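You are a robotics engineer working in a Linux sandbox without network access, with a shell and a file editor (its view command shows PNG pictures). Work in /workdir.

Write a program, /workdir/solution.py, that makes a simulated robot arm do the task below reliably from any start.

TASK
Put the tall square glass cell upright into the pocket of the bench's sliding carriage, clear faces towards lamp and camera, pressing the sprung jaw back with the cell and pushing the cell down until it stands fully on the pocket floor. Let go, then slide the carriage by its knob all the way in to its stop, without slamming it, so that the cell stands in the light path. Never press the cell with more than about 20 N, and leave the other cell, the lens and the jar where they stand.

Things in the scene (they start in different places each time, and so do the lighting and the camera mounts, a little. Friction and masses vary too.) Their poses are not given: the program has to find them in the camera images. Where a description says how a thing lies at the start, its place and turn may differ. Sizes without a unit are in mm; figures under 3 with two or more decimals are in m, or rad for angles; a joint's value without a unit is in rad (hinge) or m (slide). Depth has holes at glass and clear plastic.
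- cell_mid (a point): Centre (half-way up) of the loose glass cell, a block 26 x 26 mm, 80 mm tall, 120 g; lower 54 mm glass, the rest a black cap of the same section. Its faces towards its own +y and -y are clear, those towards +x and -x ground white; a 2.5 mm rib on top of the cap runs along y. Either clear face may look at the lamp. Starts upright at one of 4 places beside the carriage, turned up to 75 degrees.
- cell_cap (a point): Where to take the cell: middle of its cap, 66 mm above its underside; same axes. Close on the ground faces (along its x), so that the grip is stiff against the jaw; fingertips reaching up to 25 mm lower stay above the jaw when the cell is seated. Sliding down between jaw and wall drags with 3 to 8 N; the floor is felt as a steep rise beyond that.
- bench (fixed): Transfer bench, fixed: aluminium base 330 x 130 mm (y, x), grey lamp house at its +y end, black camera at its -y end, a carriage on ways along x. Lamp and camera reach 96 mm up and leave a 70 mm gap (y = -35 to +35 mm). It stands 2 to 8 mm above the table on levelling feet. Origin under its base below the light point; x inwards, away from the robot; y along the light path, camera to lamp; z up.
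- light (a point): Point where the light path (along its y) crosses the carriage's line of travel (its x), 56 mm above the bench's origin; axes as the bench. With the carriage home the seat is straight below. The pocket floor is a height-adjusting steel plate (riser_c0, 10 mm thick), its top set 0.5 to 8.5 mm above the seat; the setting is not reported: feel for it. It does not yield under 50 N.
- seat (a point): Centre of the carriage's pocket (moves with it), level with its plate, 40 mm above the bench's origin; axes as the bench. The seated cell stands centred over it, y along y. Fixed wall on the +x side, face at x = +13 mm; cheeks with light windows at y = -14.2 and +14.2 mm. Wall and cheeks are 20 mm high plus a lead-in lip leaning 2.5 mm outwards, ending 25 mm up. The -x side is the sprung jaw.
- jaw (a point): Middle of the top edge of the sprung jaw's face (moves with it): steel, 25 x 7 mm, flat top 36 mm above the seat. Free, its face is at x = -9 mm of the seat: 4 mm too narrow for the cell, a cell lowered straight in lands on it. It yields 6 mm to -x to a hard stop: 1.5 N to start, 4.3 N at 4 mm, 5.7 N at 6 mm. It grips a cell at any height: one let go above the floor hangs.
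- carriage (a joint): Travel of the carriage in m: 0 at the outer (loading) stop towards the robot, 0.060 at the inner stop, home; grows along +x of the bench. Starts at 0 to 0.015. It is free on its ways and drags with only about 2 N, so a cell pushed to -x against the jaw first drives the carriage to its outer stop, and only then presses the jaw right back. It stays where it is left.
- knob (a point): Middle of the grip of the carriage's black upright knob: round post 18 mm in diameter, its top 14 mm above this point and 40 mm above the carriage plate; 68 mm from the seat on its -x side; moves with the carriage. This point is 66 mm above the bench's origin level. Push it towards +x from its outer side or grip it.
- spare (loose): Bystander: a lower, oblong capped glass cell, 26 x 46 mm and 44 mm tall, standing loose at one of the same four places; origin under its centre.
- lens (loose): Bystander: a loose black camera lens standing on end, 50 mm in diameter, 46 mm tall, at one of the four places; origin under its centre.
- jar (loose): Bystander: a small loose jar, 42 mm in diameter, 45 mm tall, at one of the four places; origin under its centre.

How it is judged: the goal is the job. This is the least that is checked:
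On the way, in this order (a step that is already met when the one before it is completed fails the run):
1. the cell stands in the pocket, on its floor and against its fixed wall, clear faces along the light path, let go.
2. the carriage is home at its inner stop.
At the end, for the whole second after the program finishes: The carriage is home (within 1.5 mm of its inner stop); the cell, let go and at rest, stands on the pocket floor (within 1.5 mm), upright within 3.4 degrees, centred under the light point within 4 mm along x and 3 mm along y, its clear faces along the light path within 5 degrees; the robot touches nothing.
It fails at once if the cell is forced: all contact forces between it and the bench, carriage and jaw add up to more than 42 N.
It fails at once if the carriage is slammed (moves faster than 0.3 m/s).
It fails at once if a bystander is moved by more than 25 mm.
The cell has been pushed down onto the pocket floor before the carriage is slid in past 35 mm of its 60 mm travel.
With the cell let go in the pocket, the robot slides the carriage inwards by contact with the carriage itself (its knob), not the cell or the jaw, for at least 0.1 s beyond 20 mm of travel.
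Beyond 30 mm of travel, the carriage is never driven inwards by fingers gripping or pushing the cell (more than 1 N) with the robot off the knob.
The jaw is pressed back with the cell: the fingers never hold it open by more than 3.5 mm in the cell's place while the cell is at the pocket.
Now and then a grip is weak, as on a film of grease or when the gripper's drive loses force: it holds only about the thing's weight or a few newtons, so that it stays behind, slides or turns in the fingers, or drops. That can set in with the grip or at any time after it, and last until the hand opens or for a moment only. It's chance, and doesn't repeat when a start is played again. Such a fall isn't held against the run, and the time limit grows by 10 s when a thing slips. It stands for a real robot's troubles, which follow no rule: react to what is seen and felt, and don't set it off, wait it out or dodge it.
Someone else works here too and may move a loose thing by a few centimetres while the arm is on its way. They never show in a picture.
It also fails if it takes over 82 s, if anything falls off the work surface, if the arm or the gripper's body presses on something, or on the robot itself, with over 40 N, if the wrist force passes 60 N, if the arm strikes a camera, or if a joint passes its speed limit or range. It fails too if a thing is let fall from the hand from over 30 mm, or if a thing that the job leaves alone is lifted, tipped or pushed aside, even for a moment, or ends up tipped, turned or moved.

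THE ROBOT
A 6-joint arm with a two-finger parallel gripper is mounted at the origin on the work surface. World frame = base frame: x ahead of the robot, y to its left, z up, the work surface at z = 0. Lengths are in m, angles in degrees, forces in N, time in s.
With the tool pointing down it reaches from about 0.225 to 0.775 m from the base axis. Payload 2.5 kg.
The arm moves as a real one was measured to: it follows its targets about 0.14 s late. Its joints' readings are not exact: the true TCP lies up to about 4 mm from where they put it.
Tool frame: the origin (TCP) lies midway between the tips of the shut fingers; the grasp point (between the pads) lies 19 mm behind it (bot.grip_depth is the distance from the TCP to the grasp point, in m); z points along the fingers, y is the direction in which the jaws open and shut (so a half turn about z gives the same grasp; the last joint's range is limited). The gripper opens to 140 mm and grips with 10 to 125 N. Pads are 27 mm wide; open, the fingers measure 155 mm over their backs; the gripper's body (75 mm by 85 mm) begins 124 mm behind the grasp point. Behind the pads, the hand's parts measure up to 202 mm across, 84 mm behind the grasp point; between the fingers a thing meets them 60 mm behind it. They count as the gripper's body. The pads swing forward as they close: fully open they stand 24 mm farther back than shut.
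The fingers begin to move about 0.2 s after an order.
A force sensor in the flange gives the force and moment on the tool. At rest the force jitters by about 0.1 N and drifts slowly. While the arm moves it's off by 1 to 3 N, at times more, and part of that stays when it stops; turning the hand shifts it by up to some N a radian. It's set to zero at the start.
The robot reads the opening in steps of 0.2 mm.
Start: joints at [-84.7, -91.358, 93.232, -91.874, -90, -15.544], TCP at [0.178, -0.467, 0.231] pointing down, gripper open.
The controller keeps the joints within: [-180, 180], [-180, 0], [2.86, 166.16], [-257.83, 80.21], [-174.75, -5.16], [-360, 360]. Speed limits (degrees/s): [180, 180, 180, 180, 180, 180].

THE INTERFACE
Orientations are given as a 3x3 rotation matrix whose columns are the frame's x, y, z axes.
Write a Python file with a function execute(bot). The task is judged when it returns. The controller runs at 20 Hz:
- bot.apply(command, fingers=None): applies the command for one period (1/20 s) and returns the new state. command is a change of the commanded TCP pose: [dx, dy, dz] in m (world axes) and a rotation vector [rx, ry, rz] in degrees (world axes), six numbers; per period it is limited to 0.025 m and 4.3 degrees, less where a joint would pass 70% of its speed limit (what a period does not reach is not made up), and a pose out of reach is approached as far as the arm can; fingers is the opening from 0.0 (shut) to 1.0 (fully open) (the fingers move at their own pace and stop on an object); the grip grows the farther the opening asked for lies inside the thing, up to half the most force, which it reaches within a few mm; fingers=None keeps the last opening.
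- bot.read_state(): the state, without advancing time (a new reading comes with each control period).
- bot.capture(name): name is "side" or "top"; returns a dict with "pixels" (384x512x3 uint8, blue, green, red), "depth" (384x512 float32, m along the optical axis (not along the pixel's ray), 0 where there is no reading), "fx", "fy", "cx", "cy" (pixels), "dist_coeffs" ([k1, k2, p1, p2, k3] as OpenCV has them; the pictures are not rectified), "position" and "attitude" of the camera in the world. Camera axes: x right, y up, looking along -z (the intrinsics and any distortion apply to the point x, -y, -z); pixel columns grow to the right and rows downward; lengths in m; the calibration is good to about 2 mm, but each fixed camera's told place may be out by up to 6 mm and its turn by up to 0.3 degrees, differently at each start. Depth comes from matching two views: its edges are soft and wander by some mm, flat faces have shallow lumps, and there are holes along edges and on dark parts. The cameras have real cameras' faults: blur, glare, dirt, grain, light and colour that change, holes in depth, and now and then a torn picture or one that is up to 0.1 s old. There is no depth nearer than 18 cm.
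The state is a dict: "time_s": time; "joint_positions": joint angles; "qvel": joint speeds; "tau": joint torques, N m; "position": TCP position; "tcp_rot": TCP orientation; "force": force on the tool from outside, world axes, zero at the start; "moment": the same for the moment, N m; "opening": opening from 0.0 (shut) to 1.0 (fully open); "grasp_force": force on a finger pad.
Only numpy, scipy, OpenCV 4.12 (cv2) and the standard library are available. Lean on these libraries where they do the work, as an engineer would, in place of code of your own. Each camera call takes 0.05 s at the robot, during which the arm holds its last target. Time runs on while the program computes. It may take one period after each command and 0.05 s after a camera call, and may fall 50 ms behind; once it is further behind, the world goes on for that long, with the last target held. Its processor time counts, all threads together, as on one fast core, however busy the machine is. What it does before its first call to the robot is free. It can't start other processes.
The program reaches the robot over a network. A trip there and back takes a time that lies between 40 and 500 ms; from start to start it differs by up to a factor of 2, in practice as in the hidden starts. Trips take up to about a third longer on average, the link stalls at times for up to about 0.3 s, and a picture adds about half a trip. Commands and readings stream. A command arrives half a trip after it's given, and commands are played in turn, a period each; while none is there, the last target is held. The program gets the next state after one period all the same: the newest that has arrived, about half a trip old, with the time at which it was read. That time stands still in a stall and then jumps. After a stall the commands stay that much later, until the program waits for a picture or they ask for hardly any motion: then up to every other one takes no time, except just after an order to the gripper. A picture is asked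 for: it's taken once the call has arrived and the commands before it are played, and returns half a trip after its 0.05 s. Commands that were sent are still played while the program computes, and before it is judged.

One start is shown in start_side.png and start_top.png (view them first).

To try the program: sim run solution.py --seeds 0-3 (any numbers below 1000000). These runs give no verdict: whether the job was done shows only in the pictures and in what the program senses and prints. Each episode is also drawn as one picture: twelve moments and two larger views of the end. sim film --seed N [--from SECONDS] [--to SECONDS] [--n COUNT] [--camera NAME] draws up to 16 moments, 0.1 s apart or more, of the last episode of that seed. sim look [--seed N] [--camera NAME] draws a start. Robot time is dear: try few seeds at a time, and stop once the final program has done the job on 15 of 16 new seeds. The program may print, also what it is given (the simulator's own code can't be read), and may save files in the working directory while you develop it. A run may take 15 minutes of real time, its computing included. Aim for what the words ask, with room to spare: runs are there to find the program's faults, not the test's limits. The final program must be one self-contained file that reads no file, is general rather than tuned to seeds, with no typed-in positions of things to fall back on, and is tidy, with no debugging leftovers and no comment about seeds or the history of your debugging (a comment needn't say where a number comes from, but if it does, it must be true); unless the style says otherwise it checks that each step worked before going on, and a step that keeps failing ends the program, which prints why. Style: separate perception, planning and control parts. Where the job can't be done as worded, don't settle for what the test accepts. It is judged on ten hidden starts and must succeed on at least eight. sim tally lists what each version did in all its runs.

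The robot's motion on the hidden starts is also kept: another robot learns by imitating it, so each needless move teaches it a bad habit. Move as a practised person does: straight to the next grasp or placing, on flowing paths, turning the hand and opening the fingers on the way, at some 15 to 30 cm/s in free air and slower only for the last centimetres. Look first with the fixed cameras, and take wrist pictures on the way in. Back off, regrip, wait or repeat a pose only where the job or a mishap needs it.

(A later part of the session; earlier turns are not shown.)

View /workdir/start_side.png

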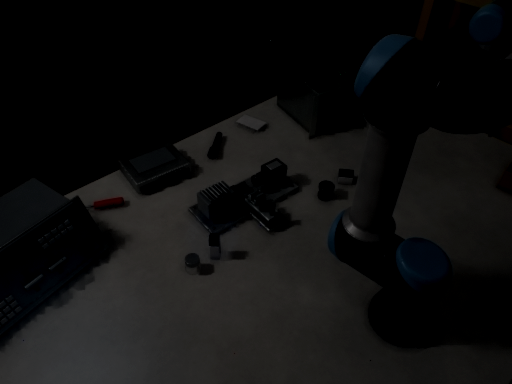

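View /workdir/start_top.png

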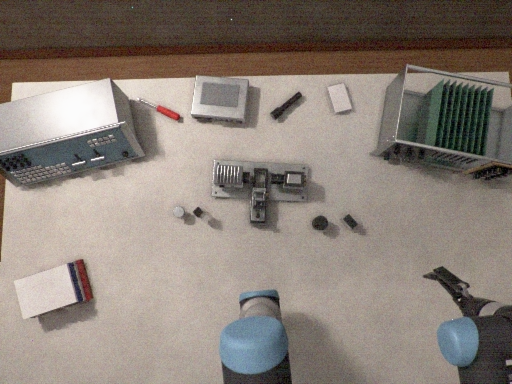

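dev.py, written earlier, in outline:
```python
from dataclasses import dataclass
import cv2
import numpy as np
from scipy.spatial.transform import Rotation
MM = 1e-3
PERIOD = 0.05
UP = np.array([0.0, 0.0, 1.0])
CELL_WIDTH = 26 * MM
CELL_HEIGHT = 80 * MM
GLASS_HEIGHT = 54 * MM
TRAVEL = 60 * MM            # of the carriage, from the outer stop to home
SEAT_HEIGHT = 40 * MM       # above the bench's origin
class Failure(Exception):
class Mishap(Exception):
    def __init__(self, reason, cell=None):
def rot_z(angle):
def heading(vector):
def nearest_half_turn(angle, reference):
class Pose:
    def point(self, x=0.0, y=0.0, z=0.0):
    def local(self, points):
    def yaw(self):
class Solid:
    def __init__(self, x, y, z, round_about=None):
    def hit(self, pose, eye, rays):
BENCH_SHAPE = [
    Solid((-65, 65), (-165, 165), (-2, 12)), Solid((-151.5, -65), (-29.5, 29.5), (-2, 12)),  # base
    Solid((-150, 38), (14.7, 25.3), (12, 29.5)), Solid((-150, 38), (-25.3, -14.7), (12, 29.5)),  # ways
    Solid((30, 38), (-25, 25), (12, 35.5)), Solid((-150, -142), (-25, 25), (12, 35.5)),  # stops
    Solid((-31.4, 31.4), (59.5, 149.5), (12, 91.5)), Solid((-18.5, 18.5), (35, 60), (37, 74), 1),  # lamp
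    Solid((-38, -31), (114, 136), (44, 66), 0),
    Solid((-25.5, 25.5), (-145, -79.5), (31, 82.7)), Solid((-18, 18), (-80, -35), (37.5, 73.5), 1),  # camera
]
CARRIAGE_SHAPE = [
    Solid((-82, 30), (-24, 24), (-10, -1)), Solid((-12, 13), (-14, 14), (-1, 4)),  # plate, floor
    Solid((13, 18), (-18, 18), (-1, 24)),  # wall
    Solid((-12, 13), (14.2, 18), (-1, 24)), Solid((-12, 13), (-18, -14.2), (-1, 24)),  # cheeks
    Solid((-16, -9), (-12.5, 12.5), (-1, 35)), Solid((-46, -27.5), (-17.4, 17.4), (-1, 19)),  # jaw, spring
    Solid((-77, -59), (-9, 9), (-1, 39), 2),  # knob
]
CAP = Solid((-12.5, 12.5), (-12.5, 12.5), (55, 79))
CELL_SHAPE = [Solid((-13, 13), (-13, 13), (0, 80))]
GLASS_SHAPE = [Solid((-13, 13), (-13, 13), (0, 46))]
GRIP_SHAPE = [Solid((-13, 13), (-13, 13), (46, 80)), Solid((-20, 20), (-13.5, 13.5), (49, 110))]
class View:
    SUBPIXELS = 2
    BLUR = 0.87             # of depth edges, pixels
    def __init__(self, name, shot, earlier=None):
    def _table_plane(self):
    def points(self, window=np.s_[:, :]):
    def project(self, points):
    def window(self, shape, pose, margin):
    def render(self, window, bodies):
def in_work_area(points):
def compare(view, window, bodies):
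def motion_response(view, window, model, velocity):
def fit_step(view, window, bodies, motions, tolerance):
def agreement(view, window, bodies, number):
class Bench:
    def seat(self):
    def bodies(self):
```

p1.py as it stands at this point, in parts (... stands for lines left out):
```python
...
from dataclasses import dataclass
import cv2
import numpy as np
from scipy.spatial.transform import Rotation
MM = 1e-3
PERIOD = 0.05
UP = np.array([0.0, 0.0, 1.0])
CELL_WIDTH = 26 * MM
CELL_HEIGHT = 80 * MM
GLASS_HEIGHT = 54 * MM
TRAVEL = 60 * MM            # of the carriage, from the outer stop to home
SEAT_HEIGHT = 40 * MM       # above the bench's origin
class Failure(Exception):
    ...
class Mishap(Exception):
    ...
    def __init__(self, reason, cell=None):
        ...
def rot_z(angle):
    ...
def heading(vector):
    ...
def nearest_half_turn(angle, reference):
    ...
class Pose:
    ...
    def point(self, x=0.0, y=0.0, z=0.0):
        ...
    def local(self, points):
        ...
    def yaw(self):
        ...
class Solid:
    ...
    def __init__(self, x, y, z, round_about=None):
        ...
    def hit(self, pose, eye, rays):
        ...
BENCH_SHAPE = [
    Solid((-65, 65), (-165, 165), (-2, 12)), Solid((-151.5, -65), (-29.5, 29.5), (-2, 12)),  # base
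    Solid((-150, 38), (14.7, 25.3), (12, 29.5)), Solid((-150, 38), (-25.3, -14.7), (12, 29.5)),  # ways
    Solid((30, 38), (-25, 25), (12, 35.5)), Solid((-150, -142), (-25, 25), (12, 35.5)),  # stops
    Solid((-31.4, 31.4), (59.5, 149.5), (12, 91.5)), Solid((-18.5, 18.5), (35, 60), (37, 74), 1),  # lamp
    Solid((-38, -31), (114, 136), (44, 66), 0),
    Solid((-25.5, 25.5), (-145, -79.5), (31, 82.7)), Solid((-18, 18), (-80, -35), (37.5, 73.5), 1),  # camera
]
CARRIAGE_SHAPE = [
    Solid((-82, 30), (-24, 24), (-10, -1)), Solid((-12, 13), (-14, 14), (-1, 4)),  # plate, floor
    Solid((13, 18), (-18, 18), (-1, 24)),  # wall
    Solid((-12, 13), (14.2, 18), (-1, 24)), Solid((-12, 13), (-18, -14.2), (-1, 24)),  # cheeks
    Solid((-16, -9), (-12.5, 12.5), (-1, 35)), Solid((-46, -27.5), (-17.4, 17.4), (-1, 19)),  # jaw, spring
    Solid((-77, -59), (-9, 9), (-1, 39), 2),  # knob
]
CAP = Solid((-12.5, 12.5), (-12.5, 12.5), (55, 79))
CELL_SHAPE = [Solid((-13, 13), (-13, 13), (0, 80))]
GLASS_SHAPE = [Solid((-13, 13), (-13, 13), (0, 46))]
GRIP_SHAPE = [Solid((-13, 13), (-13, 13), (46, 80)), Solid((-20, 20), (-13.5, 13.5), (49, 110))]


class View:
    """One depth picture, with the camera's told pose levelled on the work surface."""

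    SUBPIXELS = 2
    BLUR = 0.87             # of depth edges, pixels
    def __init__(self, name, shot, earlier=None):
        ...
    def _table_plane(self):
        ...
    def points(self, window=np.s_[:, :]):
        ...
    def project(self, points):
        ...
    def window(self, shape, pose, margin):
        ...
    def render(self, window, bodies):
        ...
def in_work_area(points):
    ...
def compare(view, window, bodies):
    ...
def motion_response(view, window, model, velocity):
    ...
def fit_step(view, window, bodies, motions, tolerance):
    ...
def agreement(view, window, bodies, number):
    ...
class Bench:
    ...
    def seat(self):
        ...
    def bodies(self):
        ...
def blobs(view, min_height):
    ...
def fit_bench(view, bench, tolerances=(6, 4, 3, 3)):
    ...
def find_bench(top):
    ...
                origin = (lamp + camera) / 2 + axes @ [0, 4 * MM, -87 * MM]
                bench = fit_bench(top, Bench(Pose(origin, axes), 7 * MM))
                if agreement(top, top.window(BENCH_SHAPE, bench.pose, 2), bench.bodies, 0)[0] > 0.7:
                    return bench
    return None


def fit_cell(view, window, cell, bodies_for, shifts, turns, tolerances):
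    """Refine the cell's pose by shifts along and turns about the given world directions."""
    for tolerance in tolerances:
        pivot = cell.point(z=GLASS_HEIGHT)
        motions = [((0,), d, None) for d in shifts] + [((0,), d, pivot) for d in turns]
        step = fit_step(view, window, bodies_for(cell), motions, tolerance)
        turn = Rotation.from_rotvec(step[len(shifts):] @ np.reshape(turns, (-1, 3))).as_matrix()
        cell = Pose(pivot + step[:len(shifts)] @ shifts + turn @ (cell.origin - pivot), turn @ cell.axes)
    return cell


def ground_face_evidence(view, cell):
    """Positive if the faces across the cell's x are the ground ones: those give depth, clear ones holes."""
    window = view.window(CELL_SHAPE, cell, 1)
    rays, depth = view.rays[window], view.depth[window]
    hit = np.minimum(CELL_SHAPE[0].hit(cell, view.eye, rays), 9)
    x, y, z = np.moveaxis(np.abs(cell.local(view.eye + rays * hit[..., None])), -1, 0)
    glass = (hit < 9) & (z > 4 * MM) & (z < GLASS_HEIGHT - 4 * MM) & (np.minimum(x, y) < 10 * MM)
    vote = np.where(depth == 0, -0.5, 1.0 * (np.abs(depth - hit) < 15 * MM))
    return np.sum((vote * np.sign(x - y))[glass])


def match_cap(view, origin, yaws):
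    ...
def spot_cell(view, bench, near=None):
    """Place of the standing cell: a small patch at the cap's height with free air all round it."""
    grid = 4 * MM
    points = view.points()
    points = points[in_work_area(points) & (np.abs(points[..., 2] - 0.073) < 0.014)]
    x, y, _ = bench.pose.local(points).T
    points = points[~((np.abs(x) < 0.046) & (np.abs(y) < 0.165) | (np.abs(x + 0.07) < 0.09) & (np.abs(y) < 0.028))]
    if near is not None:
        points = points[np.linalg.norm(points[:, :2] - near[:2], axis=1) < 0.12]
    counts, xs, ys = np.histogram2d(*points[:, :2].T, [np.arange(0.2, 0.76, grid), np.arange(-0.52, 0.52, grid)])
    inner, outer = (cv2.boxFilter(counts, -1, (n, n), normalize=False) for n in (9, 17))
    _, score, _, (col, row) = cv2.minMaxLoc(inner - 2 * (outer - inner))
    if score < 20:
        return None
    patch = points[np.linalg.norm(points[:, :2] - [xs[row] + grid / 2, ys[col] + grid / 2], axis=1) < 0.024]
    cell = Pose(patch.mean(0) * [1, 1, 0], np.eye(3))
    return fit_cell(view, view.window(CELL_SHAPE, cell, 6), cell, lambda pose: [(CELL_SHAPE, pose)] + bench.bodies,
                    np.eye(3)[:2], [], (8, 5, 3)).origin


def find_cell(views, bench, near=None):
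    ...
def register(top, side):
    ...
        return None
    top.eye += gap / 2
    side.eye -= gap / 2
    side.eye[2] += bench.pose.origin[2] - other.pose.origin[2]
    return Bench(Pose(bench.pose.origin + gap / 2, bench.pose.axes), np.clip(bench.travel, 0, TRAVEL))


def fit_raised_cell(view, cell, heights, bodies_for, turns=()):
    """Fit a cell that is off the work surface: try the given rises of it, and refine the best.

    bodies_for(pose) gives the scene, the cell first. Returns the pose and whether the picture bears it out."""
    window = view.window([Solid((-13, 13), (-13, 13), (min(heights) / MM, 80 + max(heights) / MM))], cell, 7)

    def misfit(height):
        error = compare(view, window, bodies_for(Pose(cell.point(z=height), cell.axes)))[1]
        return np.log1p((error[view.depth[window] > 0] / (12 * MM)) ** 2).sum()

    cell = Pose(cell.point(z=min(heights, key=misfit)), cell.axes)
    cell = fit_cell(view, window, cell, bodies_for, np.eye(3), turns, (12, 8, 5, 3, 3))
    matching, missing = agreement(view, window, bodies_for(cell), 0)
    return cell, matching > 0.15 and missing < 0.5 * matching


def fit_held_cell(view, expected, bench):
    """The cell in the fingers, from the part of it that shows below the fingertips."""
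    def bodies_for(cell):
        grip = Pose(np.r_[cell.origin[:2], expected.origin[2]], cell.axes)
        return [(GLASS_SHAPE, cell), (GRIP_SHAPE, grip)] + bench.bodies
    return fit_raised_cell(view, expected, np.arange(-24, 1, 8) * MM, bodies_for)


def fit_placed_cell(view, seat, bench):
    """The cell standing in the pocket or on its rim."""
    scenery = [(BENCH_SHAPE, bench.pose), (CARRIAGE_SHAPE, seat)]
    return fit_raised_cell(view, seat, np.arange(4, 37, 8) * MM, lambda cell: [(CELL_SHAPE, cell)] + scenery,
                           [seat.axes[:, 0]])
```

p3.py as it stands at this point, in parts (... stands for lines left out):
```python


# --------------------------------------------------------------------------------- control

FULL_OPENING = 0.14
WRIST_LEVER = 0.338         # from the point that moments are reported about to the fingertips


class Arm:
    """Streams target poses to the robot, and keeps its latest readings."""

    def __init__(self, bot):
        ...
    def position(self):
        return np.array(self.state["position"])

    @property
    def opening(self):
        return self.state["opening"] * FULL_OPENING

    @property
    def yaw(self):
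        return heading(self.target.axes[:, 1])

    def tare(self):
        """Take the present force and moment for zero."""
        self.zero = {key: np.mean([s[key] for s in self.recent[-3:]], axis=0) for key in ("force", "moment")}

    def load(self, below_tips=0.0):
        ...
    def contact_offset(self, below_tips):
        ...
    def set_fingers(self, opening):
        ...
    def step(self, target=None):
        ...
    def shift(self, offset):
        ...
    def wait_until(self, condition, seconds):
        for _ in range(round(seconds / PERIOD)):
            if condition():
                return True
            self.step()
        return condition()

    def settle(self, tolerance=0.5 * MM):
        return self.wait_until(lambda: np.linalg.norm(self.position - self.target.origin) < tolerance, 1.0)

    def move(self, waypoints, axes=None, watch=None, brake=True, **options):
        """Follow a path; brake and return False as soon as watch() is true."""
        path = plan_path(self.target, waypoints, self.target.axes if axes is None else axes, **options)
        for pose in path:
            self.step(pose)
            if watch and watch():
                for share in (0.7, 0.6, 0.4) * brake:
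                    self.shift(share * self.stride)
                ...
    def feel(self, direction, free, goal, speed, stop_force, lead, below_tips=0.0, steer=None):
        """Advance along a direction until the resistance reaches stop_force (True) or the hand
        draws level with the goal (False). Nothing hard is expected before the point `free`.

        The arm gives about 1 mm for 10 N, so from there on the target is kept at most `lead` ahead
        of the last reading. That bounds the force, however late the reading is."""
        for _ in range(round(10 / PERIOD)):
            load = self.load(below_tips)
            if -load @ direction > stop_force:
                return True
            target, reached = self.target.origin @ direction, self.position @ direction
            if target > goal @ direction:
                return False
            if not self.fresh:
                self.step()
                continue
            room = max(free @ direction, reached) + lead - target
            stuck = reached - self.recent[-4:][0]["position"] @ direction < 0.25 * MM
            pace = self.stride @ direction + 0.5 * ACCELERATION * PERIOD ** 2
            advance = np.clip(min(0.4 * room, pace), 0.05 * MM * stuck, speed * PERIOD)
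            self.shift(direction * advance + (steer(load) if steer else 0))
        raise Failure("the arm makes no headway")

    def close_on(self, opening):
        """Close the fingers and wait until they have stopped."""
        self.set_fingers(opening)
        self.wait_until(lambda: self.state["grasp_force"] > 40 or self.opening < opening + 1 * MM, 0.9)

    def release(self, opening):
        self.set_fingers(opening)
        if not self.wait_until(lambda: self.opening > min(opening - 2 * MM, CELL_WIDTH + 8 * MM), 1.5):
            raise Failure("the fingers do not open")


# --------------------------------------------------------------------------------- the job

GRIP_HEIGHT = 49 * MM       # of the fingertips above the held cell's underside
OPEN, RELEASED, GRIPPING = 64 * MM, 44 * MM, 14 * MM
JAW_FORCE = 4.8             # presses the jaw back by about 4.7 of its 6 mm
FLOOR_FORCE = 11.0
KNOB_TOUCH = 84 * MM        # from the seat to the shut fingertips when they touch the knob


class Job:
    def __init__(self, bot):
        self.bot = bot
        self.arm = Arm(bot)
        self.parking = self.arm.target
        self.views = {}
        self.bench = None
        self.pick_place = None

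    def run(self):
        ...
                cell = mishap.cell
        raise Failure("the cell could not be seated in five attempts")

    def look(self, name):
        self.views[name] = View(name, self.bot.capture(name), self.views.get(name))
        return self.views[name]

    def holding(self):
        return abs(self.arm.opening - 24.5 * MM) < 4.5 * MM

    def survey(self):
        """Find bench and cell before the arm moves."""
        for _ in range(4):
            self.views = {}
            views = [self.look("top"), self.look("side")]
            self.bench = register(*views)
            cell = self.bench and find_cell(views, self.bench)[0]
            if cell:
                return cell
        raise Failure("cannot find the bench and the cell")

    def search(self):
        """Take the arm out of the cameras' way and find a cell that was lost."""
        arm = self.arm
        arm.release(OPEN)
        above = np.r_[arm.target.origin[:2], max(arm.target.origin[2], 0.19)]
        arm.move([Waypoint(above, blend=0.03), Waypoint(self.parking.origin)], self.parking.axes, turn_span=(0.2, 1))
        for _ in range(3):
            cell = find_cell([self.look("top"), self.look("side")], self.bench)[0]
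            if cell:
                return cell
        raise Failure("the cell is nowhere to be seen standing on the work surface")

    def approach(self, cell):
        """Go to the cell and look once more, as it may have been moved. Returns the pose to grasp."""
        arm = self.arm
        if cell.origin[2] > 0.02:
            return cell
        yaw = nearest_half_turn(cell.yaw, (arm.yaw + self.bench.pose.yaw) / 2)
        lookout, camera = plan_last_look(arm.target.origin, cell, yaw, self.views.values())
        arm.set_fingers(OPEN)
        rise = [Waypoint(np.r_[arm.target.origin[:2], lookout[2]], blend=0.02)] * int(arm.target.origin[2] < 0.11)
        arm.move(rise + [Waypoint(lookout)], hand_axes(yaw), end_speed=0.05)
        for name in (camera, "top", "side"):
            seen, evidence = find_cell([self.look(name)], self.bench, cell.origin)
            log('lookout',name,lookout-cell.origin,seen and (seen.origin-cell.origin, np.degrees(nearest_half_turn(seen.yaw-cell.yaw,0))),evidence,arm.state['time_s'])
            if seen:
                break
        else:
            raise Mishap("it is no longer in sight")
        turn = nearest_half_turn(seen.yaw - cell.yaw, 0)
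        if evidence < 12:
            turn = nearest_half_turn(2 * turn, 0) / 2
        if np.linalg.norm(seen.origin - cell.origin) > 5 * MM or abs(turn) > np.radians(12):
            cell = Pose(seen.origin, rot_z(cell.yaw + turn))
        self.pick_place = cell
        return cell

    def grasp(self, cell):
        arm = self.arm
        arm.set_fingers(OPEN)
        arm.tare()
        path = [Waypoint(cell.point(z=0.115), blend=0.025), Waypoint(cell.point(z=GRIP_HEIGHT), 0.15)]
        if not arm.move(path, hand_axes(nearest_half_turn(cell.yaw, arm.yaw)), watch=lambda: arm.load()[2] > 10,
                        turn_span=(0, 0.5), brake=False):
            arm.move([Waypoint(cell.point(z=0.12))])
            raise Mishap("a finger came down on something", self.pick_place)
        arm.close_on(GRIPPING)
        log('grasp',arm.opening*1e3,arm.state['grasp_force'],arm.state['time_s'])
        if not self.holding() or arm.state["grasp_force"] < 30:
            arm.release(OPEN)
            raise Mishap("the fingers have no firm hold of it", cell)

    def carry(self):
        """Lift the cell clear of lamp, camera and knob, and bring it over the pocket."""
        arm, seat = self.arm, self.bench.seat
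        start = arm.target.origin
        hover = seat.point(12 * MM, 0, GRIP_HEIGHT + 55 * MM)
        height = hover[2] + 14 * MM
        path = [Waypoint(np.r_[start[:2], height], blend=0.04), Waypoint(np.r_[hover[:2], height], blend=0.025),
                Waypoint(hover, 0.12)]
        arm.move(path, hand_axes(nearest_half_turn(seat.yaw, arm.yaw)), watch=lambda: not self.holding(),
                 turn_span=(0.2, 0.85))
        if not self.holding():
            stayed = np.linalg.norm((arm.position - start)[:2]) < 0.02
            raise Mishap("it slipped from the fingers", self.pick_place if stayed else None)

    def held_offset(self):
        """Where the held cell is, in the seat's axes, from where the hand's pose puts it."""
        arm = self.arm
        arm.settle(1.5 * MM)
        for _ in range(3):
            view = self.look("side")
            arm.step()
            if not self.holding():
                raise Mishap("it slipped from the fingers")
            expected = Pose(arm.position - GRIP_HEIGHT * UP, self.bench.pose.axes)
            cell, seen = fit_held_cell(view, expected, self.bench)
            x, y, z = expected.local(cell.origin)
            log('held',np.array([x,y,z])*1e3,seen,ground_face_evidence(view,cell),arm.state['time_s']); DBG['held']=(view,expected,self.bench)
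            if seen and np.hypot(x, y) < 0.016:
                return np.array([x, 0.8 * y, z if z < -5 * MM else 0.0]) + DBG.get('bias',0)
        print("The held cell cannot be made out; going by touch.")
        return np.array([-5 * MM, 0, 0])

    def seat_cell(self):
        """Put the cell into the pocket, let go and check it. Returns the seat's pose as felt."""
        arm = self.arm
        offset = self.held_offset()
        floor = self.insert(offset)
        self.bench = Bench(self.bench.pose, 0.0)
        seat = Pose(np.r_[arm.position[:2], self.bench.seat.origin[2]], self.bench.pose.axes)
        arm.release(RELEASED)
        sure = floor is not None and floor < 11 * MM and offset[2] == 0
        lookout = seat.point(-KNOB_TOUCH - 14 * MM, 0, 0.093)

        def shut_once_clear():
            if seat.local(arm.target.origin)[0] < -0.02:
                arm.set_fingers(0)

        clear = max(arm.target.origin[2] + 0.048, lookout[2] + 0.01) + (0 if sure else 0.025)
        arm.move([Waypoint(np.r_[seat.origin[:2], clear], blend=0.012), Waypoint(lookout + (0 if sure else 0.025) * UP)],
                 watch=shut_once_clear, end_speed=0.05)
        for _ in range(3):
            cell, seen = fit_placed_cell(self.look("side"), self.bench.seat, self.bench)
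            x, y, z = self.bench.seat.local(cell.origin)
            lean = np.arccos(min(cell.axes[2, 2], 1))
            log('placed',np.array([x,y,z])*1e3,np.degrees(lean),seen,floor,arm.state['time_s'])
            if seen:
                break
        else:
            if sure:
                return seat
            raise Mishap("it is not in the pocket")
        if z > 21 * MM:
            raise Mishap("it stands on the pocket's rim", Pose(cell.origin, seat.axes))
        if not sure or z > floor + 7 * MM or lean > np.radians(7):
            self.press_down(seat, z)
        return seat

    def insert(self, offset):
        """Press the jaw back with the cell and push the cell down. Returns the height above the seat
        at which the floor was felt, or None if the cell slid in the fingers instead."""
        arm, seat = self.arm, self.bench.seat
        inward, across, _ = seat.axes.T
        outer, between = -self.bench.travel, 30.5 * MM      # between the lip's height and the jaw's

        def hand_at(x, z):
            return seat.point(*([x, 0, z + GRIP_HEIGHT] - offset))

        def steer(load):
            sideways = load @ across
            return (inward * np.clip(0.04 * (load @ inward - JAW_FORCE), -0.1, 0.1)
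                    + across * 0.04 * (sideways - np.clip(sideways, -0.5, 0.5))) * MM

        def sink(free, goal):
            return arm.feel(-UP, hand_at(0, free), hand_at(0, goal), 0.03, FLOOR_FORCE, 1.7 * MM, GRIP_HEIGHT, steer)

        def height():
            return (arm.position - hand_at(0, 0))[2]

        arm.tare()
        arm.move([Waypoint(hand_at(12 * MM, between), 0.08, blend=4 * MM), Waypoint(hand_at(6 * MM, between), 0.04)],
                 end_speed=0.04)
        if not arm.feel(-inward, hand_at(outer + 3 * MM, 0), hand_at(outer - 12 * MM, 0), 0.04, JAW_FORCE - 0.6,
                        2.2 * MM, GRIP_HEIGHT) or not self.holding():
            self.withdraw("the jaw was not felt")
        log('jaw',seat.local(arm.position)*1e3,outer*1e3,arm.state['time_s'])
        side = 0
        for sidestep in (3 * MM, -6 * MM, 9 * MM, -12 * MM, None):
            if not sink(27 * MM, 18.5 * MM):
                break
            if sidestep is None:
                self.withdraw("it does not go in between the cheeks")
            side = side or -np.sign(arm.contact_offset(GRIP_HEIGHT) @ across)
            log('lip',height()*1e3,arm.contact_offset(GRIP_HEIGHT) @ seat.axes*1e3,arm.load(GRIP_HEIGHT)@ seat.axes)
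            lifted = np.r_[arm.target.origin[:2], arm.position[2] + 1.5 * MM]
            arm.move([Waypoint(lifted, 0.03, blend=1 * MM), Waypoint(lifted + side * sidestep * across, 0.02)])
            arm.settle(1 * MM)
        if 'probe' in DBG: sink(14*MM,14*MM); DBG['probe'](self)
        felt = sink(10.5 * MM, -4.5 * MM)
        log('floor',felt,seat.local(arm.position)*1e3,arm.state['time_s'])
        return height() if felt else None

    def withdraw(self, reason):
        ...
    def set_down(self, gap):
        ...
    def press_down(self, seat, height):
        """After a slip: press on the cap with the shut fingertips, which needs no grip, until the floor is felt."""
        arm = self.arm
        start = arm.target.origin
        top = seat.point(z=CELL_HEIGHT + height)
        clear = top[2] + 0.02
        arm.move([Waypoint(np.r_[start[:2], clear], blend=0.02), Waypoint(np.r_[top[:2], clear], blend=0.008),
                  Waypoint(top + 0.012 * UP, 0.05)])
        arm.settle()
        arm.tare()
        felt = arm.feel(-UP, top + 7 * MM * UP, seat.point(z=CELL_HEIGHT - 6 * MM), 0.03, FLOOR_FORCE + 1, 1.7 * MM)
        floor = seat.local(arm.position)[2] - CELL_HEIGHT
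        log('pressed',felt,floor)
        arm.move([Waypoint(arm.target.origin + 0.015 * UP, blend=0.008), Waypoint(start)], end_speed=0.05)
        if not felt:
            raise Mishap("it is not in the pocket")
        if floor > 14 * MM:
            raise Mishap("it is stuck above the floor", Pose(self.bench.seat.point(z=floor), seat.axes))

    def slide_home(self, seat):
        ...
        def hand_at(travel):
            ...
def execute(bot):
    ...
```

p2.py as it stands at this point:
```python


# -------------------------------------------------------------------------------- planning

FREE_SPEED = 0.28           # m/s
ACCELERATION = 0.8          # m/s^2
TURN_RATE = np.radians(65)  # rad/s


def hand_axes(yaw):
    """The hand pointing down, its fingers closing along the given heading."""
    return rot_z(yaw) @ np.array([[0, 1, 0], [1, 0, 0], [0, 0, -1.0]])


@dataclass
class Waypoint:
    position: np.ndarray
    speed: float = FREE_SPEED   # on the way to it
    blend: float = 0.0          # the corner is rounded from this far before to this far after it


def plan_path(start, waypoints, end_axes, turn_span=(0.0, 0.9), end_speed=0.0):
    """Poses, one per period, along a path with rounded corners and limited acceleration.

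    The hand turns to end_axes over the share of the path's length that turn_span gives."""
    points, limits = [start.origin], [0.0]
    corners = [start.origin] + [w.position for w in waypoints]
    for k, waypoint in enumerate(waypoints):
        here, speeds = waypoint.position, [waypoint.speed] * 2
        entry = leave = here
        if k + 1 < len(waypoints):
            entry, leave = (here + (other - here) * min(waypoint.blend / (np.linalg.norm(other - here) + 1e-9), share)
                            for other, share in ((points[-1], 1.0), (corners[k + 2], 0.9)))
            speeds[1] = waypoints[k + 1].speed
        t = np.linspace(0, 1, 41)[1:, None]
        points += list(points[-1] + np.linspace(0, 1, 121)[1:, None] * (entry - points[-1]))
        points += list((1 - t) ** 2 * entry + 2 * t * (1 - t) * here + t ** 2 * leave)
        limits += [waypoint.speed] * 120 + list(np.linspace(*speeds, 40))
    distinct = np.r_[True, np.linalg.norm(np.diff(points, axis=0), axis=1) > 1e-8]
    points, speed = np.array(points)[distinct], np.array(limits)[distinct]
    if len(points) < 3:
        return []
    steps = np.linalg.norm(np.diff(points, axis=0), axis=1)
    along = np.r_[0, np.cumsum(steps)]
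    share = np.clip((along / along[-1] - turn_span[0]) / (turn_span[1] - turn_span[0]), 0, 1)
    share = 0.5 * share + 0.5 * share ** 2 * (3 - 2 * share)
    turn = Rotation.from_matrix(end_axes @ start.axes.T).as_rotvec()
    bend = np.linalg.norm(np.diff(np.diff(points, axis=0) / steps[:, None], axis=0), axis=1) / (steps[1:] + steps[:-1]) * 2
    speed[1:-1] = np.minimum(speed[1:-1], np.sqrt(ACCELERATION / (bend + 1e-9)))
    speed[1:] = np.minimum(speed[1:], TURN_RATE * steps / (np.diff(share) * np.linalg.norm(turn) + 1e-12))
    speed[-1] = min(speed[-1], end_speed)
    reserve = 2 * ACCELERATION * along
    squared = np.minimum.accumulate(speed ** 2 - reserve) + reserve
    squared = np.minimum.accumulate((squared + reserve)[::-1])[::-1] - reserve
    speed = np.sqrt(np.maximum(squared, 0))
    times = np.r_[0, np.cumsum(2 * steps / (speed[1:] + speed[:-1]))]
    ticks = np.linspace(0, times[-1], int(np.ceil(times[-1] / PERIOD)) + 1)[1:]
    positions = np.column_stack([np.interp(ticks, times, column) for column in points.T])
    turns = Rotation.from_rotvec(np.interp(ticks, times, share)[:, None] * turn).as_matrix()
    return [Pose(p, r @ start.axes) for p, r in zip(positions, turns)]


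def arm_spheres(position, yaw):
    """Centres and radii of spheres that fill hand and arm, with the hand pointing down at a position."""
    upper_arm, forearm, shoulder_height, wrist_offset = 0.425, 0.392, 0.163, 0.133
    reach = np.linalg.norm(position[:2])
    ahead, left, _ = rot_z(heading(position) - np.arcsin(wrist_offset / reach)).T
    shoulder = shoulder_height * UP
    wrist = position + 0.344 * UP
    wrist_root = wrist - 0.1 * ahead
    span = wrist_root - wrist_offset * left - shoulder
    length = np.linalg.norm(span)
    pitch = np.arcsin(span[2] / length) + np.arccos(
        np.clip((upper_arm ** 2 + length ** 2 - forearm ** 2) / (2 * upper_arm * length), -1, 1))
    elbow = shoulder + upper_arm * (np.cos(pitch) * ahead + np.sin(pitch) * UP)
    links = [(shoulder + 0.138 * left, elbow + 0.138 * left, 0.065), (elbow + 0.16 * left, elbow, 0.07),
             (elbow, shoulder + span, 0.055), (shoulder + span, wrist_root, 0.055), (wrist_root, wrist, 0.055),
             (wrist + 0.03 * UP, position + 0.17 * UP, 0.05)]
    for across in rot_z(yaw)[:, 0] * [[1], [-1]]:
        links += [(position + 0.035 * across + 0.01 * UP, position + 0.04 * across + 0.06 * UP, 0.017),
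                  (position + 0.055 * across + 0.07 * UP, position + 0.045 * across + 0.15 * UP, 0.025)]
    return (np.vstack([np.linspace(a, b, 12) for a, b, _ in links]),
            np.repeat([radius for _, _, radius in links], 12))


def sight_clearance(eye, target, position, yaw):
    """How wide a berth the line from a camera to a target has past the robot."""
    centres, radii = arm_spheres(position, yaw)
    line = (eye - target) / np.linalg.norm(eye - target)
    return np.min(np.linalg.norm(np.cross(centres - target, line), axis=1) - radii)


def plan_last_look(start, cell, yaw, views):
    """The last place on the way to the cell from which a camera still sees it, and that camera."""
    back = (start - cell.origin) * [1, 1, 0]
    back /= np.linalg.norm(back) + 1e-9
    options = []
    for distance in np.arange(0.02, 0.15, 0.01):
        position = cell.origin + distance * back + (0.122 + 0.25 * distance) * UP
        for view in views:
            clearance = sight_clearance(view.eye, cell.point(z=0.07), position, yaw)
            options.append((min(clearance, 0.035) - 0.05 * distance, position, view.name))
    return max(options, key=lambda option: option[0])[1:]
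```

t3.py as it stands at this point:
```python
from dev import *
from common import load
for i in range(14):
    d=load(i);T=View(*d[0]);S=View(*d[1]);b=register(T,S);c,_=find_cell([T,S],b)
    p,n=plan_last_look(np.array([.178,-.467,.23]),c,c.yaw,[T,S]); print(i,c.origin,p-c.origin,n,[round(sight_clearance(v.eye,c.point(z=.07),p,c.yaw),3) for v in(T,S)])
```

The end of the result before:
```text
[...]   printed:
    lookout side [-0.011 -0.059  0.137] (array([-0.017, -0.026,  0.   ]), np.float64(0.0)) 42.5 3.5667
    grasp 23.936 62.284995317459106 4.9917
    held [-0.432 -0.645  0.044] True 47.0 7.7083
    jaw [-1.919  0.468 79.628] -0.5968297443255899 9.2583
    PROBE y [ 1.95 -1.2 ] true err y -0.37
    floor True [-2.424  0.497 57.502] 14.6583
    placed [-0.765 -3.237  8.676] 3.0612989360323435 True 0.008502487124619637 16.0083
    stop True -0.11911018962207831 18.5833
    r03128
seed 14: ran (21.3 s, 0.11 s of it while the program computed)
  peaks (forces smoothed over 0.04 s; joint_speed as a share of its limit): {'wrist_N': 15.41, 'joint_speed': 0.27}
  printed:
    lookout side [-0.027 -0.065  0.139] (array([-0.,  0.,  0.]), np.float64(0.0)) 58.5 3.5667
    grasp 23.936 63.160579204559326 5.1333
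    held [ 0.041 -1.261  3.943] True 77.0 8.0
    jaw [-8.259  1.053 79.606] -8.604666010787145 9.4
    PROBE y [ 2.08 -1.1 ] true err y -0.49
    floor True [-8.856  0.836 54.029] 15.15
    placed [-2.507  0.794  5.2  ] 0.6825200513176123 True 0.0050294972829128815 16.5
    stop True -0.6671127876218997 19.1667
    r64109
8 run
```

```bash
cd /workdir; cat > t4.py <<'E'
from dev import *
import glob
for f,t in(('e279',3.3),('r97152',1.1),('r56834',2.0),('r56220',3.0),('r03128',3.0)):
    log_,shots,_=pickle.load(open(f'data/{f}.pkl','rb'))
    T,S=[View(n,c) for _,n,c,_ in shots[:2]]; b=register(T,S); c,_=find_cell([T,S],b)
    ts=[s['time_s'] for _,_,s in log_]; P=np.array([s['position'] for _,_,s in log_])
    for tt in (t-.05,t+.05,shots[2][3]['time_s']):
        p=np.array([np.interp(tt,ts,k) for k in P.T])-c.point(z=.04); print(f,round(tt,2),p,'xy %.3f d %.3f'%(np.hypot(*p[:2]),np.linalg.norm(p)))
E1=[]
for f in sorted(glob.glob('data/*.truth')):
    (ty,tx),org=pickle.load(open(f,'rb')); log_,shots,(o,ax,tr)=pickle.load(open(f[:-5]+'pkl','rb'))
    T,S=[View(n,c) for _,n,c,_ in shots[:2]]; b=register(T,S)
    k=[s for s in shots if s[0] in('carry','held_offset')][0]; v=View('side',k[2],S); ex=Pose(org,ax)
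    tx=-tr*1e3-tx-.3
    def bf(c): return [(GLASS_SHAPE,c),(GRIP_SHAPE,Pose(np.r_[c.origin[:2],org[2]],ax))]+b.bodies
    w=v.window(CELL_SHAPE,ex,8); r=[]
    r.append(ex.local(fit_cell(v,w,ex,bf,np.eye(3),[],(12,8,5,3,3)).origin))
    r.append(ex.local(fit_cell(v,w,ex,bf,np.eye(3)[:2],[],(12,8,5,3,3)).origin))
    r.append(ex.local(fit_cell(v,w,ex,lambda c:[(GLASS_SHAPE+GRIP_SHAPE[:1]+[Solid((-20,20),(-13.5,13.5),(49,80))],c),(GRIP_SHAPE,c)]+b.bodies,np.eye(3)[:2],[],(12,8,5,3,3)).origin))
    r=np.array(r)*1e3-[tx,ty,0]; E1.append(r.ravel())
    F=np.array([np.linalg.norm(s['force']) for _,_,s in log_]); i=F.argmax()
    print(f,'%5.1f %5.1f'%(tx,ty),r.ravel().round(1),(S.eye[2]-shots[1][2]['position'][2]).round(4),'peak',F[i].round(1),log_[i][0],log_[i][2]['force']@ax)
print(np.mean(E1,0),np.std(E1,0))
E
python3 t4.py
```

```text
e279 3.25 [-0.047 -0.107  0.122] xy 0.117 d 0.169
e279 3.35 [-0.036 -0.082  0.119] xy 0.090 d 0.149
e279 4.17 [-0.   -0.    0.06] xy 0.000 d 0.060
r97152 1.05 [-0.229 -0.08   0.159] xy 0.242 d 0.290
r97152 1.15 [-0.205 -0.071  0.15 ] xy 0.217 d 0.264
r97152 1.68 [-0.102 -0.035  0.11 ] xy 0.108 d 0.154
r56834 1.95 [-0.072 -0.092  0.109] xy 0.117 d 0.160
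r56834 2.05 [-0.055 -0.071  0.103] xy 0.090 d 0.137
r56834 2.38 [-0.018 -0.023  0.089] xy 0.029 d 0.093
r56220 2.95 [-0.034 -0.146  0.105] xy 0.150 d 0.183
r56220 3.05 [-0.028 -0.119  0.102] xy 0.122 d 0.159
r56220 3.48 [-0.007 -0.031  0.089] xy 0.032 d 0.094
r03128 2.95 [-0.044 -0.244  0.119] xy 0.248 d 0.275
r03128 3.05 [-0.039 -0.217  0.116] xy 0.220 d 0.249
r03128 3.69 [-0.012 -0.068  0.098] xy 0.069 d 0.120
data/r03128.truth   2.6  -0.4 [-3.  -0.3  0.  -3.  -0.3  0.  -2.2  0.7  0. ] 0.0014 peak 14.9 seat_cell [ 6.649 -0.917 13.254]
data/r21348.truth   4.8  -0.3 [-6.6 -0.8 -0.8 -6.9 -0.7  0.  -7.6  1.5  0. ] 0.0022 peak 15.0 press_down [ 0.284 -1.351 14.935]
data/r22177.truth   3.7   1.8 [-4.6  0.4 -0.5 -4.7  0.5  0.  -5.   0.7  0. ] -0.0012 peak 15.4 seat_cell [ 3.478  3.532 14.545]
data/r30111.truth  -3.8  -3.2 [-1.2  1.5  1.5 -0.8  0.9  0.  -0.9  2.9  0. ] -0.0029 peak 15.1 insert [ 3.076 -0.6   14.764]
data/r34625.truth   1.4   5.2 [-5.5 -1.6  2.7 -4.9 -2.1  0.  -4.5 -3.2  0. ] -0.0005 peak 17.2 seat_cell [-2.236 -2.868 16.77 ]
data/r37355.truth   0.0   3.9 [-4.8 -1.   3.6 -4.9 -0.8  0.  -4.2 -1.8  0. ] -0.0051 peak 18.9 seat_cell [ 0.562 -1.923 18.833]
data/r56220.truth  14.9   3.2 [ -9.4   0.4  -5.8 -10.5   2.3   0.  -10.8   1.    0. ] 0.0096 peak 15.7 press_down [-2.806  0.369 15.478]
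data/r56834.truth   7.1  -3.9 [-11.5  -2.5   4.1 -10.5  -3.7   0.  -11.   -1.9   0. ] -0.0012 peak 16.6 seat_cell [ 1.025  1.579 16.528]
data/r61368.truth  -1.0   1.3 [-0.3 -1.4  1.8 -0.4 -1.3  0.   0.  -2.9  0. ] -0.0004 peak 14.2 insert [ 3.056 -5.739 12.612]
data/r64109.truth   8.9  -0.5 [-8.8 -0.8  3.9 -8.  -3.3  0.  -8.1  0.9  0. ] 0.0048 peak 15.6 seat_cell [ 1.711  1.711 15.419]
data/r69153.truth  -1.8  -2.7 [-2.8 -0.2  0.8 -2.5 -0.6  0.  -2.6  1.   0. ] 0.0033 peak 21.8 pick [ -0.588 -11.262  18.61 ]
data/r97152.truth  -0.0  -0.8 [-2.7 -1.7 -2.1 -3.  -1.3  0.  -2.  -0.9  0. ] 0.0023 peak 13.3 insert [ 1.196 -0.722 13.232]
[-5.092 -0.66   0.783 -5.003 -0.866  0.    -4.908 -0.176  0.   ] [3.297 1.066 2.75  3.242 1.618 0.    3.546 1.826 0.   ]
```

```bash
cd /workdir; python3 - <<'E'
def rep(s,a,b):
    assert s.count(a)==1,(s.count(a),a); return s.replace(a,b)
def between(s,a,b,new):
    i=s.index(a); j=s.index(b,i) if b else len(s); return s[:i]+new+s[j:]
s=open('p1.py').read()
s=between(s,"def fit_cell(","def ground_face_evidence",'''def fit_cell(view, window, cell, bodies_for, directions, tolerances):
    """Refine the cell's place along the given directions. bodies_for(pose) gives the scene, the cell first."""
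    for tolerance in tolerances:
        step = fit_step(view, window, bodies_for(cell), [((0,), d, None) for d in directions], tolerance)
        cell = Pose(cell.origin + step @ directions, cell.axes)
    return cell


''')
s=rep(s,"np.eye(3)[:2], [], (8, 5, 3))","np.eye(3)[:2], (8, 5, 3))")
s=rep(s,"bodies_for, turns=()):","bodies_for):")
s=rep(s,"np.eye(3), turns, (12","np.eye(3), (12")
s=rep(s,"    bodies_for(pose) gives the scene, the cell first. Returns the pose","    Returns the pose")
s=rep(s,"""lambda cell: [(CELL_SHAPE, cell)] + scenery,
                           [seat.axes[:, 0]])""","lambda cell: [(CELL_SHAPE, cell)] + scenery)")
s=rep(s,"    return fit_raised_cell(view, expected, np.arange(-24, 1, 8) * MM, bodies_for)","""
    cell, seen = fit_raised_cell(view, expected, np.arange(-24, 1, 8) * MM, bodies_for)
    return Pose(cell.point(y=HELD_FIT_BIAS), cell.axes), seen""")
s=rep(s,"GLASS_SHAPE = [","HELD_FIT_BIAS = 0.6 * MM    # the fit puts the held cell this much farther towards -y than touch does\nGLASS_SHAPE = [")
s+='''

def find_lying_cell(top, before):
    """A toppled cell: something of its size, 26 mm high or clear, that an earlier picture did not show.

    Returns its pose (z along it, towards the cap; x across its ground faces)."""
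    height, hole = top.points()[..., 2], top.depth == 0
    flat = top.eye + top.rays * ((0.02 - top.eye[2]) / top.rays[..., 2:])
    new = np.where(hole, before.depth > 0, (np.abs(top.depth - before.depth) > 0.01) & (np.abs(height - 0.025) < 0.011))
    mask = (new & in_work_area(flat)).astype(np.uint8)
    for operation in (cv2.MORPH_CLOSE, cv2.MORPH_OPEN):
        mask = cv2.morphologyEx(mask, operation, np.ones((3, 3)))
    count, label = cv2.connectedComponents(mask)
    for number in range(1, count):
        patch = label == number
        centre, size, angle = cv2.minAreaRect(flat[patch][:, :2].astype(np.float32))
        if not (0.065 < max(size) < 0.1 and 0.017 < min(size) < 0.042):
            continue
        along = rot_z(np.radians(angle))[:, int(size[1] > size[0])]
        centre = np.r_[centre, CELL_WIDTH / 2]
        place = (flat[patch] - centre) @ along
        grey = top.grey[patch]
        if np.median(grey[place > 0.016]) > np.median(grey[place < -0.016]):
            along, place = -along, -place
        cap = height[patch][(place > 0.016) & ~hole[patch]]
        if len(cap) and abs(np.median(cap) - CELL_WIDTH) < 6 * MM:
            ground = np.cross(UP, along) if hole[patch][place < 0].mean() > 0.5 else UP
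            return Pose(centre - along * CELL_HEIGHT / 2, np.c_[ground, np.cross(along, ground), along])
    return None


def obstacles(top, cell):
    """Points of whatever stands on the work surface, other than the lying cell."""
    points = top.points()
    points = points[(points[..., 2] > 9 * MM) & (points[..., 2] < 0.25) & (points[..., 0] > 0.2)]
    x, y, z = cell.local(points).T
    return points[(np.hypot(x, y) > 0.026) | (np.abs(z - CELL_HEIGHT / 2) > 0.05)]
'''
open('p1.py','w').write(s)

s=open('p2.py').read()
s=rep(s,"end_speed=0.0):","end_speed=0.0, turn_rate=TURN_RATE):")
s=rep(s,"speed[1:], TURN_RATE *","speed[1:], turn_rate *")
s=between(s,"def plan_last_look",None,'''def plan_last_look(start, cell, yaw, views):
    """A place late on the way to the cell from which a camera still sees it, and that camera's name."""
    back = heading(start - cell.origin)
    options = []
    for distance in np.arange(0.02, 0.13, 0.015):
        for swerve in np.radians([0, -25, 25, -50, 50]):
            position = cell.origin + rot_z(back + swerve) @ [distance, 0, 0.12 + 0.15 * distance]
            spheres = arm_spheres(position, yaw)
            cost = distance * (1 + 0.5 * abs(swerve))
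            options += [(min(sight_clearance(view.eye, cell.point(z=0.07), *spheres), 0.033) - 0.1 * cost,
                         position, view.name) for view in views]
    return max(options, key=lambda option: option[0])[1:]


def leaning_hand(lean, towards, yaw):
    """The hand leaning towards a heading, about its closing axis, which is kept close to the given yaw."""
    closing = towards + np.pi / 2
    return Rotation.from_rotvec(lean * rot_z(closing)[:, 0]).as_matrix() @ hand_axes(nearest_half_turn(closing, yaw))


def hand_fits(hand, things):
    """Whether a leaning hand is well within reach and clear of the things' points."""
    if not 0.3 < np.linalg.norm(hand.point(z=-0.344)[:2]) < 0.72:
        return False
    x, y, z = np.abs(hand.local(things)).T
    behind = hand.local(things)[:, 2] < 0.005
    half_width = np.interp(z, [0, 0.05, 0.09, 0.2, 0.3], [0.036, 0.045, 0.085, 0.06, 0.08])
    half_thickness = np.interp(z, [0, 0.1, 0.14, 0.3], [0.018, 0.025, 0.05, 0.08])
    return np.sum(behind & (z < 0.42) & (y < half_width) & (x < half_thickness)) < 4


def plan_standing_up(cell, place, things, yaw):
    """Hand poses to take a lying cell, leaning towards its cap, and to stand it at a place, leaning the
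    other way by the rest of a quarter turn. None if there is no room."""
    towards = heading(cell.axes[:, 2])
    for lean in np.radians([40, 30, 50, 20]):
        take = Pose(cell.point(z=0.055), leaning_hand(lean, towards, yaw))
        if not hand_fits(take, things):
            continue
        upright = leaning_hand(lean - np.pi / 2, towards, yaw)
        for turn in sorted(np.radians(np.arange(-150, 151, 15)), key=abs):
            put = Pose(place + 0.055 * UP, rot_z(turn) @ upright)
            if hand_fits(put, things):
                return take, put
    return None
''')
s=rep(s,"def sight_clearance(eye, target, position, yaw):","def sight_clearance(eye, target, centres, radii):")
s=rep(s,"past the robot.\"\"\"\n    centres, radii = arm_spheres(position, yaw)\n","past the spheres.\"\"\"\n")
open('p2.py','w').write(s)

s=open('p3.py').read()
s=rep(s,"min(0.4 * room, pace)","min(0.8 * room, 0.35 * room + 0.2 * MM, pace)")
s=between(s,"    def settle(","    def move(",'''    def settle(self, tolerance=0.5 * MM):
        """Wait for the arm to reach its target in free air. If it does not, go on from where it is."""
        if not self.wait_until(lambda: np.linalg.norm(self.position - self.target.origin) < tolerance, 1.5):
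            self.target = Pose(self.position, np.array(self.state["tcp_rot"]))

''')
s=between(s,"    def close_on(","    def release(",'''    def grip(self):
        """Close the fingers gently on the cell. Returns whether they hold it firmly, by two flat faces."""
        for opening in np.arange(self.opening - 8 * MM, CELL_WIDTH - 2 * MM, -5 * MM):
            self.set_fingers(opening)
            self.step()
        self.set_fingers(GRIPPING)
        self.wait_until(lambda: self.state["grasp_force"] > 40 or not self.holding, 0.9)
        return self.holding and self.opening < CELL_WIDTH + 2 * MM and self.state["grasp_force"] > 30

''')
s=rep(s,'''    @property
    def yaw(self):''','''    @property
    def holding(self):
        """With the fingers ordered to grip: whether the cell keeps them apart."""
        return self.opening > GRIPPING + 5 * MM

    @property
    def yaw(self):''')
s=between(s,"    def holding(self):\n        return abs","    def survey","")
s=s.replace("self.holding()","arm.holding")
s=rep(s,"OPEN, RELEASED, GRIPPING = 64 * MM, 44 * MM, 14 * MM\n","")
s=rep(s,"FULL_OPENING = 0.14\n","FULL_OPENING, OPEN, RELEASED, GRIPPING = 140 * MM, 64 * MM, 44 * MM, 14 * MM\n")
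s=rep(s,"FLOOR_FORCE = 11.0","FLOOR_FORCE = 10.0          # more than jaw and wall can drag\nPRESS_LEAD = 1.45 * MM      # keeps the push on the cell to about 15 N")
s=s.replace("1.7 * MM","PRESS_LEAD").replace("FLOOR_FORCE + 1,","FLOOR_FORCE,")
s=rep(s,"""            if cell:
                return cell
        raise Failure("cannot find""","""            if cell:
                self.first_top, self.pick_place = views[0], cell
                return cell
        raise Failure("cannot find""")
s=rep(s,"        self.bench = None\n        self.pick_place = None\n","        self.bench = self.first_top = self.pick_place = None\n")
s=between(s,"        for _ in range(3):\n            cell = find_cell([self.look(\"top\")","    def approach",'''        arm.settle(3 * MM)
        for _ in range(3):
            top, side = self.look("top"), self.look("side")
            travel = fit_bench(top, Bench(self.bench.pose, 7 * MM)).travel
            self.bench = Bench(self.bench.pose, max(travel, 0.0))
            standing = find_cell([top, side], self.bench)[0]
            if standing:
                return standing
            lying = find_lying_cell(top, self.first_top)
            if lying:
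                return self.stand_up(lying, obstacles(top, lying))
            placed, seen = fit_placed_cell(side, self.bench.seat, self.bench)
            if seen:
                return placed
        raise Failure("the cell is neither on the open work surface nor upright at the pocket")

    def stand_up(self, lying, things):
        """Take a toppled cell and stand it where it was picked up. Returns its new pose."""
        arm = self.arm
        plan = plan_standing_up(lying, self.pick_place.origin, things, arm.yaw)
        log('lying',lying,plan)
        if plan is None:
            raise Failure("the cell has toppled where the hand has no room to stand it up")
        take, put = plan
        slowly = {"turn_rate": np.radians(40)}
        arm.set_fingers(RELEASED + 8 * MM)
        arm.move([Waypoint(take.origin + 0.16 * UP)], hand_axes(heading(take.axes[:, 1])))
        arm.move([Waypoint(take.point(z=-0.05), blend=0.02), Waypoint(take.origin, 0.06)], take.axes,
                 turn_span=(0, 0.6), **slowly)
        if not arm.grip():
            arm.release(RELEASED + 8 * MM)
            arm.move([Waypoint(take.origin + 0.15 * UP)], hand_axes(arm.yaw), turn_span=(0.3, 1), **slowly)
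            raise Mishap("the fingers have no firm hold of it")
        arm.move([Waypoint(take.origin + 0.15 * UP, blend=0.04), Waypoint(put.origin + 0.12 * UP)],
                 hand_axes(heading(put.axes[:, 1])), turn_span=(0.3, 1))
        arm.move([Waypoint(put.origin + 0.02 * UP)], put.axes, turn_span=(0, 0.8), **slowly)
        self.set_down(0.02)
        arm.move([Waypoint(put.point(z=-0.02) + 0.05 * UP, 0.1, blend=0.02), Waypoint(put.point(z=-0.04) + 0.09 * UP)],
                 hand_axes(arm.yaw), turn_span=(0.4, 1), **slowly)
        return Pose(self.pick_place.origin, rot_z(heading(put.axes @ take.axes.T @ lying.axes[:, 0])))

''')
s=between(s,"        arm.close_on(GRIPPING)","            arm.release(OPEN)\n            raise Mishap(\"the fingers have no firm hold of it\", cell)",'''        if not arm.grip():
''')
s=rep(s,"""                return np.array([x, 0.8 * y, z if z < -5 * MM else 0.0]) + DBG.get('bias',0)
""","""                if ground_face_evidence(view, cell) < -20:
                    self.pick_place = Pose(self.pick_place.origin, rot_z(np.pi / 2) @ self.pick_place.axes)
                    self.withdraw("it is held by its clear faces")
                return np.array([x, 0.85 * y, np.interp(z, [-0.04, -0.01, -0.004], [-0.039, -0.008, 0])])
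""")
s=rep(s,"        floor = self.insert(offset)\n","        offset = offset + DBG.get('bias',0)\n        floor = self.insert(offset)\n")
s=rep(s,"floor < 11 * MM and offset[2] == 0","floor < 12 * MM and offset[2] > -6 * MM")
s=rep(s,"            lean = np.arccos(min(cell.axes[2, 2], 1))\n","")
s=rep(s,"np.degrees(lean),","")
s=rep(s,"z > floor + 7 * MM or lean > np.radians(7)","z > floor + 6 * MM or abs(y) > 6 * MM")
s=rep(s,"30.5 * MM      #","31.5 * MM      #")
s=rep(s,"""        arm.move([Waypoint(hand_at(12 * MM, between), 0.08,""","""        if offset[2] < -1 * MM:
            # The cell has slid down by an uncertain amount, so it might come down on the lip.
            if arm.feel(-UP, hand_at(0, between + 6 * MM), hand_at(0, between), 0.05, 4.0, PRESS_LEAD):
                offset = offset - UP * (height() - 25 * MM)
                arm.move([Waypoint(arm.target.origin + 7 * MM * UP, 0.05)])
        arm.move([Waypoint(hand_at(12 * MM, between), 0.08,""")
s=rep(s,"""        if not arm.holding:
            raise Mishap("it slipped from the fingers")
        height""","""        if not arm.holding:
            raise Mishap("it slipped from the fingers")
        height""")
s=rep(s,"    def holding","    def holding")
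open('p3.py','w').write(s)
E
cat > mk.sh <<'E'
# usage: mk.sh [extra python]
(cat p1.py p2.py p3.py dev_tail.py; echo "$1") > dev.py
cat p1.py p2.py p3.py | grep -v -E "^\s*log\(|DBG" > solution.py
E
cat >> dev_tail.py <<'E'
def dropper(dist):
    st={}
    def f(r,fing):
        if r.tag()=='carry' and 'done' not in st:
            st.setdefault('p',r.T.copy())
            if np.linalg.norm(r.T-st['p'])>dist: st['done']=0
        if 'done' in st and st['done']<3: st['done']+=1; return .24
        return fing
    return f
E
sh mk.sh "DBG['fingers']=dropper(.07)"; python3 t3.py 2>&1 | tail -3; sed -i 's/c.point(z=.07),p,c.yaw)/c.point(z=.07),*arm_spheres(p,c.yaw))/' t3.py; python3 t3.py;  sim run dev.py --seeds 2,7 
```

```text
    return sqrt(add.reduce(s, axis=axis, keepdims=keepdims))
                ~~~~~~~~~~^^^^^^^^^^^^^^^^^^^^^^^^^^^^^^^^^
numpy.exceptions.AxisError: axis 1 is out of bounds for array of dimension 1
0 [0.513 0.402 0.   ] [-0.013 -0.033  0.125] side [np.float64(-0.038), np.float64(0.04)]
1 [ 0.426 -0.28   0.   ] [-0.052 -0.039  0.13 ] top [np.float64(0.042), np.float64(0.007)]
2 [0.511 0.28  0.   ] [-0.02  -0.046  0.128] side [np.float64(-0.04), np.float64(0.039)]
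3 [0.406 0.233 0.   ] [ 0.011 -0.017  0.123] side [np.float64(-0.015), np.float64(0.036)]
4 [ 0.489 -0.36   0.   ] [-0.104 -0.036  0.137] top [np.float64(0.045), np.float64(0.009)]
5 [ 0.377 -0.266  0.   ] [-0.035 -0.036  0.128] top [np.float64(0.039), np.float64(-0.02)]
6 [ 0.487 -0.132  0.   ] [ 0.004 -0.035  0.125] side [np.float64(-0.017), np.float64(0.034)]
7 [ 0.525 -0.207  0.   ] [-0.009 -0.018  0.123] side [np.float64(-0.01), np.float64(0.033)]
8 [ 0.473 -0.092  0.   ] [-0.012 -0.016  0.123] side [np.float64(-0.019), np.float64(0.04)]
9 [0.356 0.279 0.   ] [-0.005 -0.019  0.123] side [np.float64(-0.018), np.float64(0.036)]
10 [0.431 0.398 0.   ] [ 0.019 -0.029  0.125] side [np.float64(-0.041), np.float64(0.031)]
11 [ 0.469 -0.084  0.   ] [-0.012 -0.016  0.123] side [np.float64(-0.023), np.float64(0.039)]
12 [ 0.386 -0.255  0.   ] [-0.035 -0.036  0.128] top [np.float64(0.039), np.float64(-0.01)]
13 [0.338 0.41  0.   ] [-0.012 -0.064  0.13 ] side [np.float64(-0.025), np.float64(0.04)]
seed 2: ran (37.15 s, 0.05 s of it while the program computed)
  peaks (forces smoothed over 0.04 s; joint_speed as a share of its limit): {'wrist_N': 26.77, 'joint_speed': 0.61}; upsets: ['cell was moved 19 mm at 3.1 s']
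  printed:
    lookout side [-0.02  -0.046  0.128] (array([ 0.016, -0.009,  0.   ]), np.float64(0.0)) 82.5 3.3583
    Fetching the cell again: it slipped from the fingers
    lying Pose(origin=array([0.476, 0.272, 0.013]), axes=array([[ 0.   ,  0.128, -0.992],
           [ 0.   ,  0.992,  0.128],
           [ 1.   , -0.   ,  0.   ]])) (Pose(origin=array([0.422, 0.279, 0.013]), axes=array([[ 0.76 , -0.128,  0.638],
           [-0.098, -0.992, -0.082],
           [ 0.643,  0.   , -0.766]])), Pose(origin=array([0.528, 0.271, 0.055]), axes=array([[ 0.393, -0.792, -0.468],
           [-0.509, -0.611,  0.607],
           [-0.766, -0.   , -0.643]])))
    lookout side [ 0.031 -0.04   0.128] (array([ 0.004, -0.002,  0.   ]), np.float64(4.347877502441395)) 84.5 23.9
    held [1.363 1.781 4.381] True 91.0 27.6
    jaw [-10.265  -1.5    79.215] -9.968643380765485 28.9
    floor True [-10.763  -2.391  54.175] 30.95
    placed [-0.178 -0.358 10.196] True 0.005174748077710123 32.3
    stop True -0.9544179322432566 35.0167
    r56340
seed 7: ran (25.97 s, 0.27 s of it while the program computed)
  peaks (forces smoothed over 0.04 s; joint_speed as a share of its limit): {'wrist_N': 14.03, 'joint_speed': 0.25}
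  printed:
    lookout side [ 0.004 -0.035  0.125] (array([-0.001,  0.001,  0.   ]), np.float64(0.0)) 78.0 2.3
    Fetching the cell again: it slipped from the fingers
    lookout side [-0.014 -0.048  0.128] (array([-0.001, -0.001,  0.   ]), np.float64(5.999999999999996)) 68.5 10.3167
    held [-2.666  3.167 -3.869] True 95.5 14.9833
    jaw [-1.516 -2.722 80.668] -5.252429875004163 16.2333
    floor True [-2.088 -4.2   56.873] 19.8333
    placed [-1.542  0.046  7.055] True 0.007872651280290396 21.1833
    stop True -0.7721368892790772 23.8
    r34625
seed 2 drawn, picture: /workdir/pics/film_29_2.png
seed 7 drawn, picture: /workdir/pics/film_29_7.png
2 run
```

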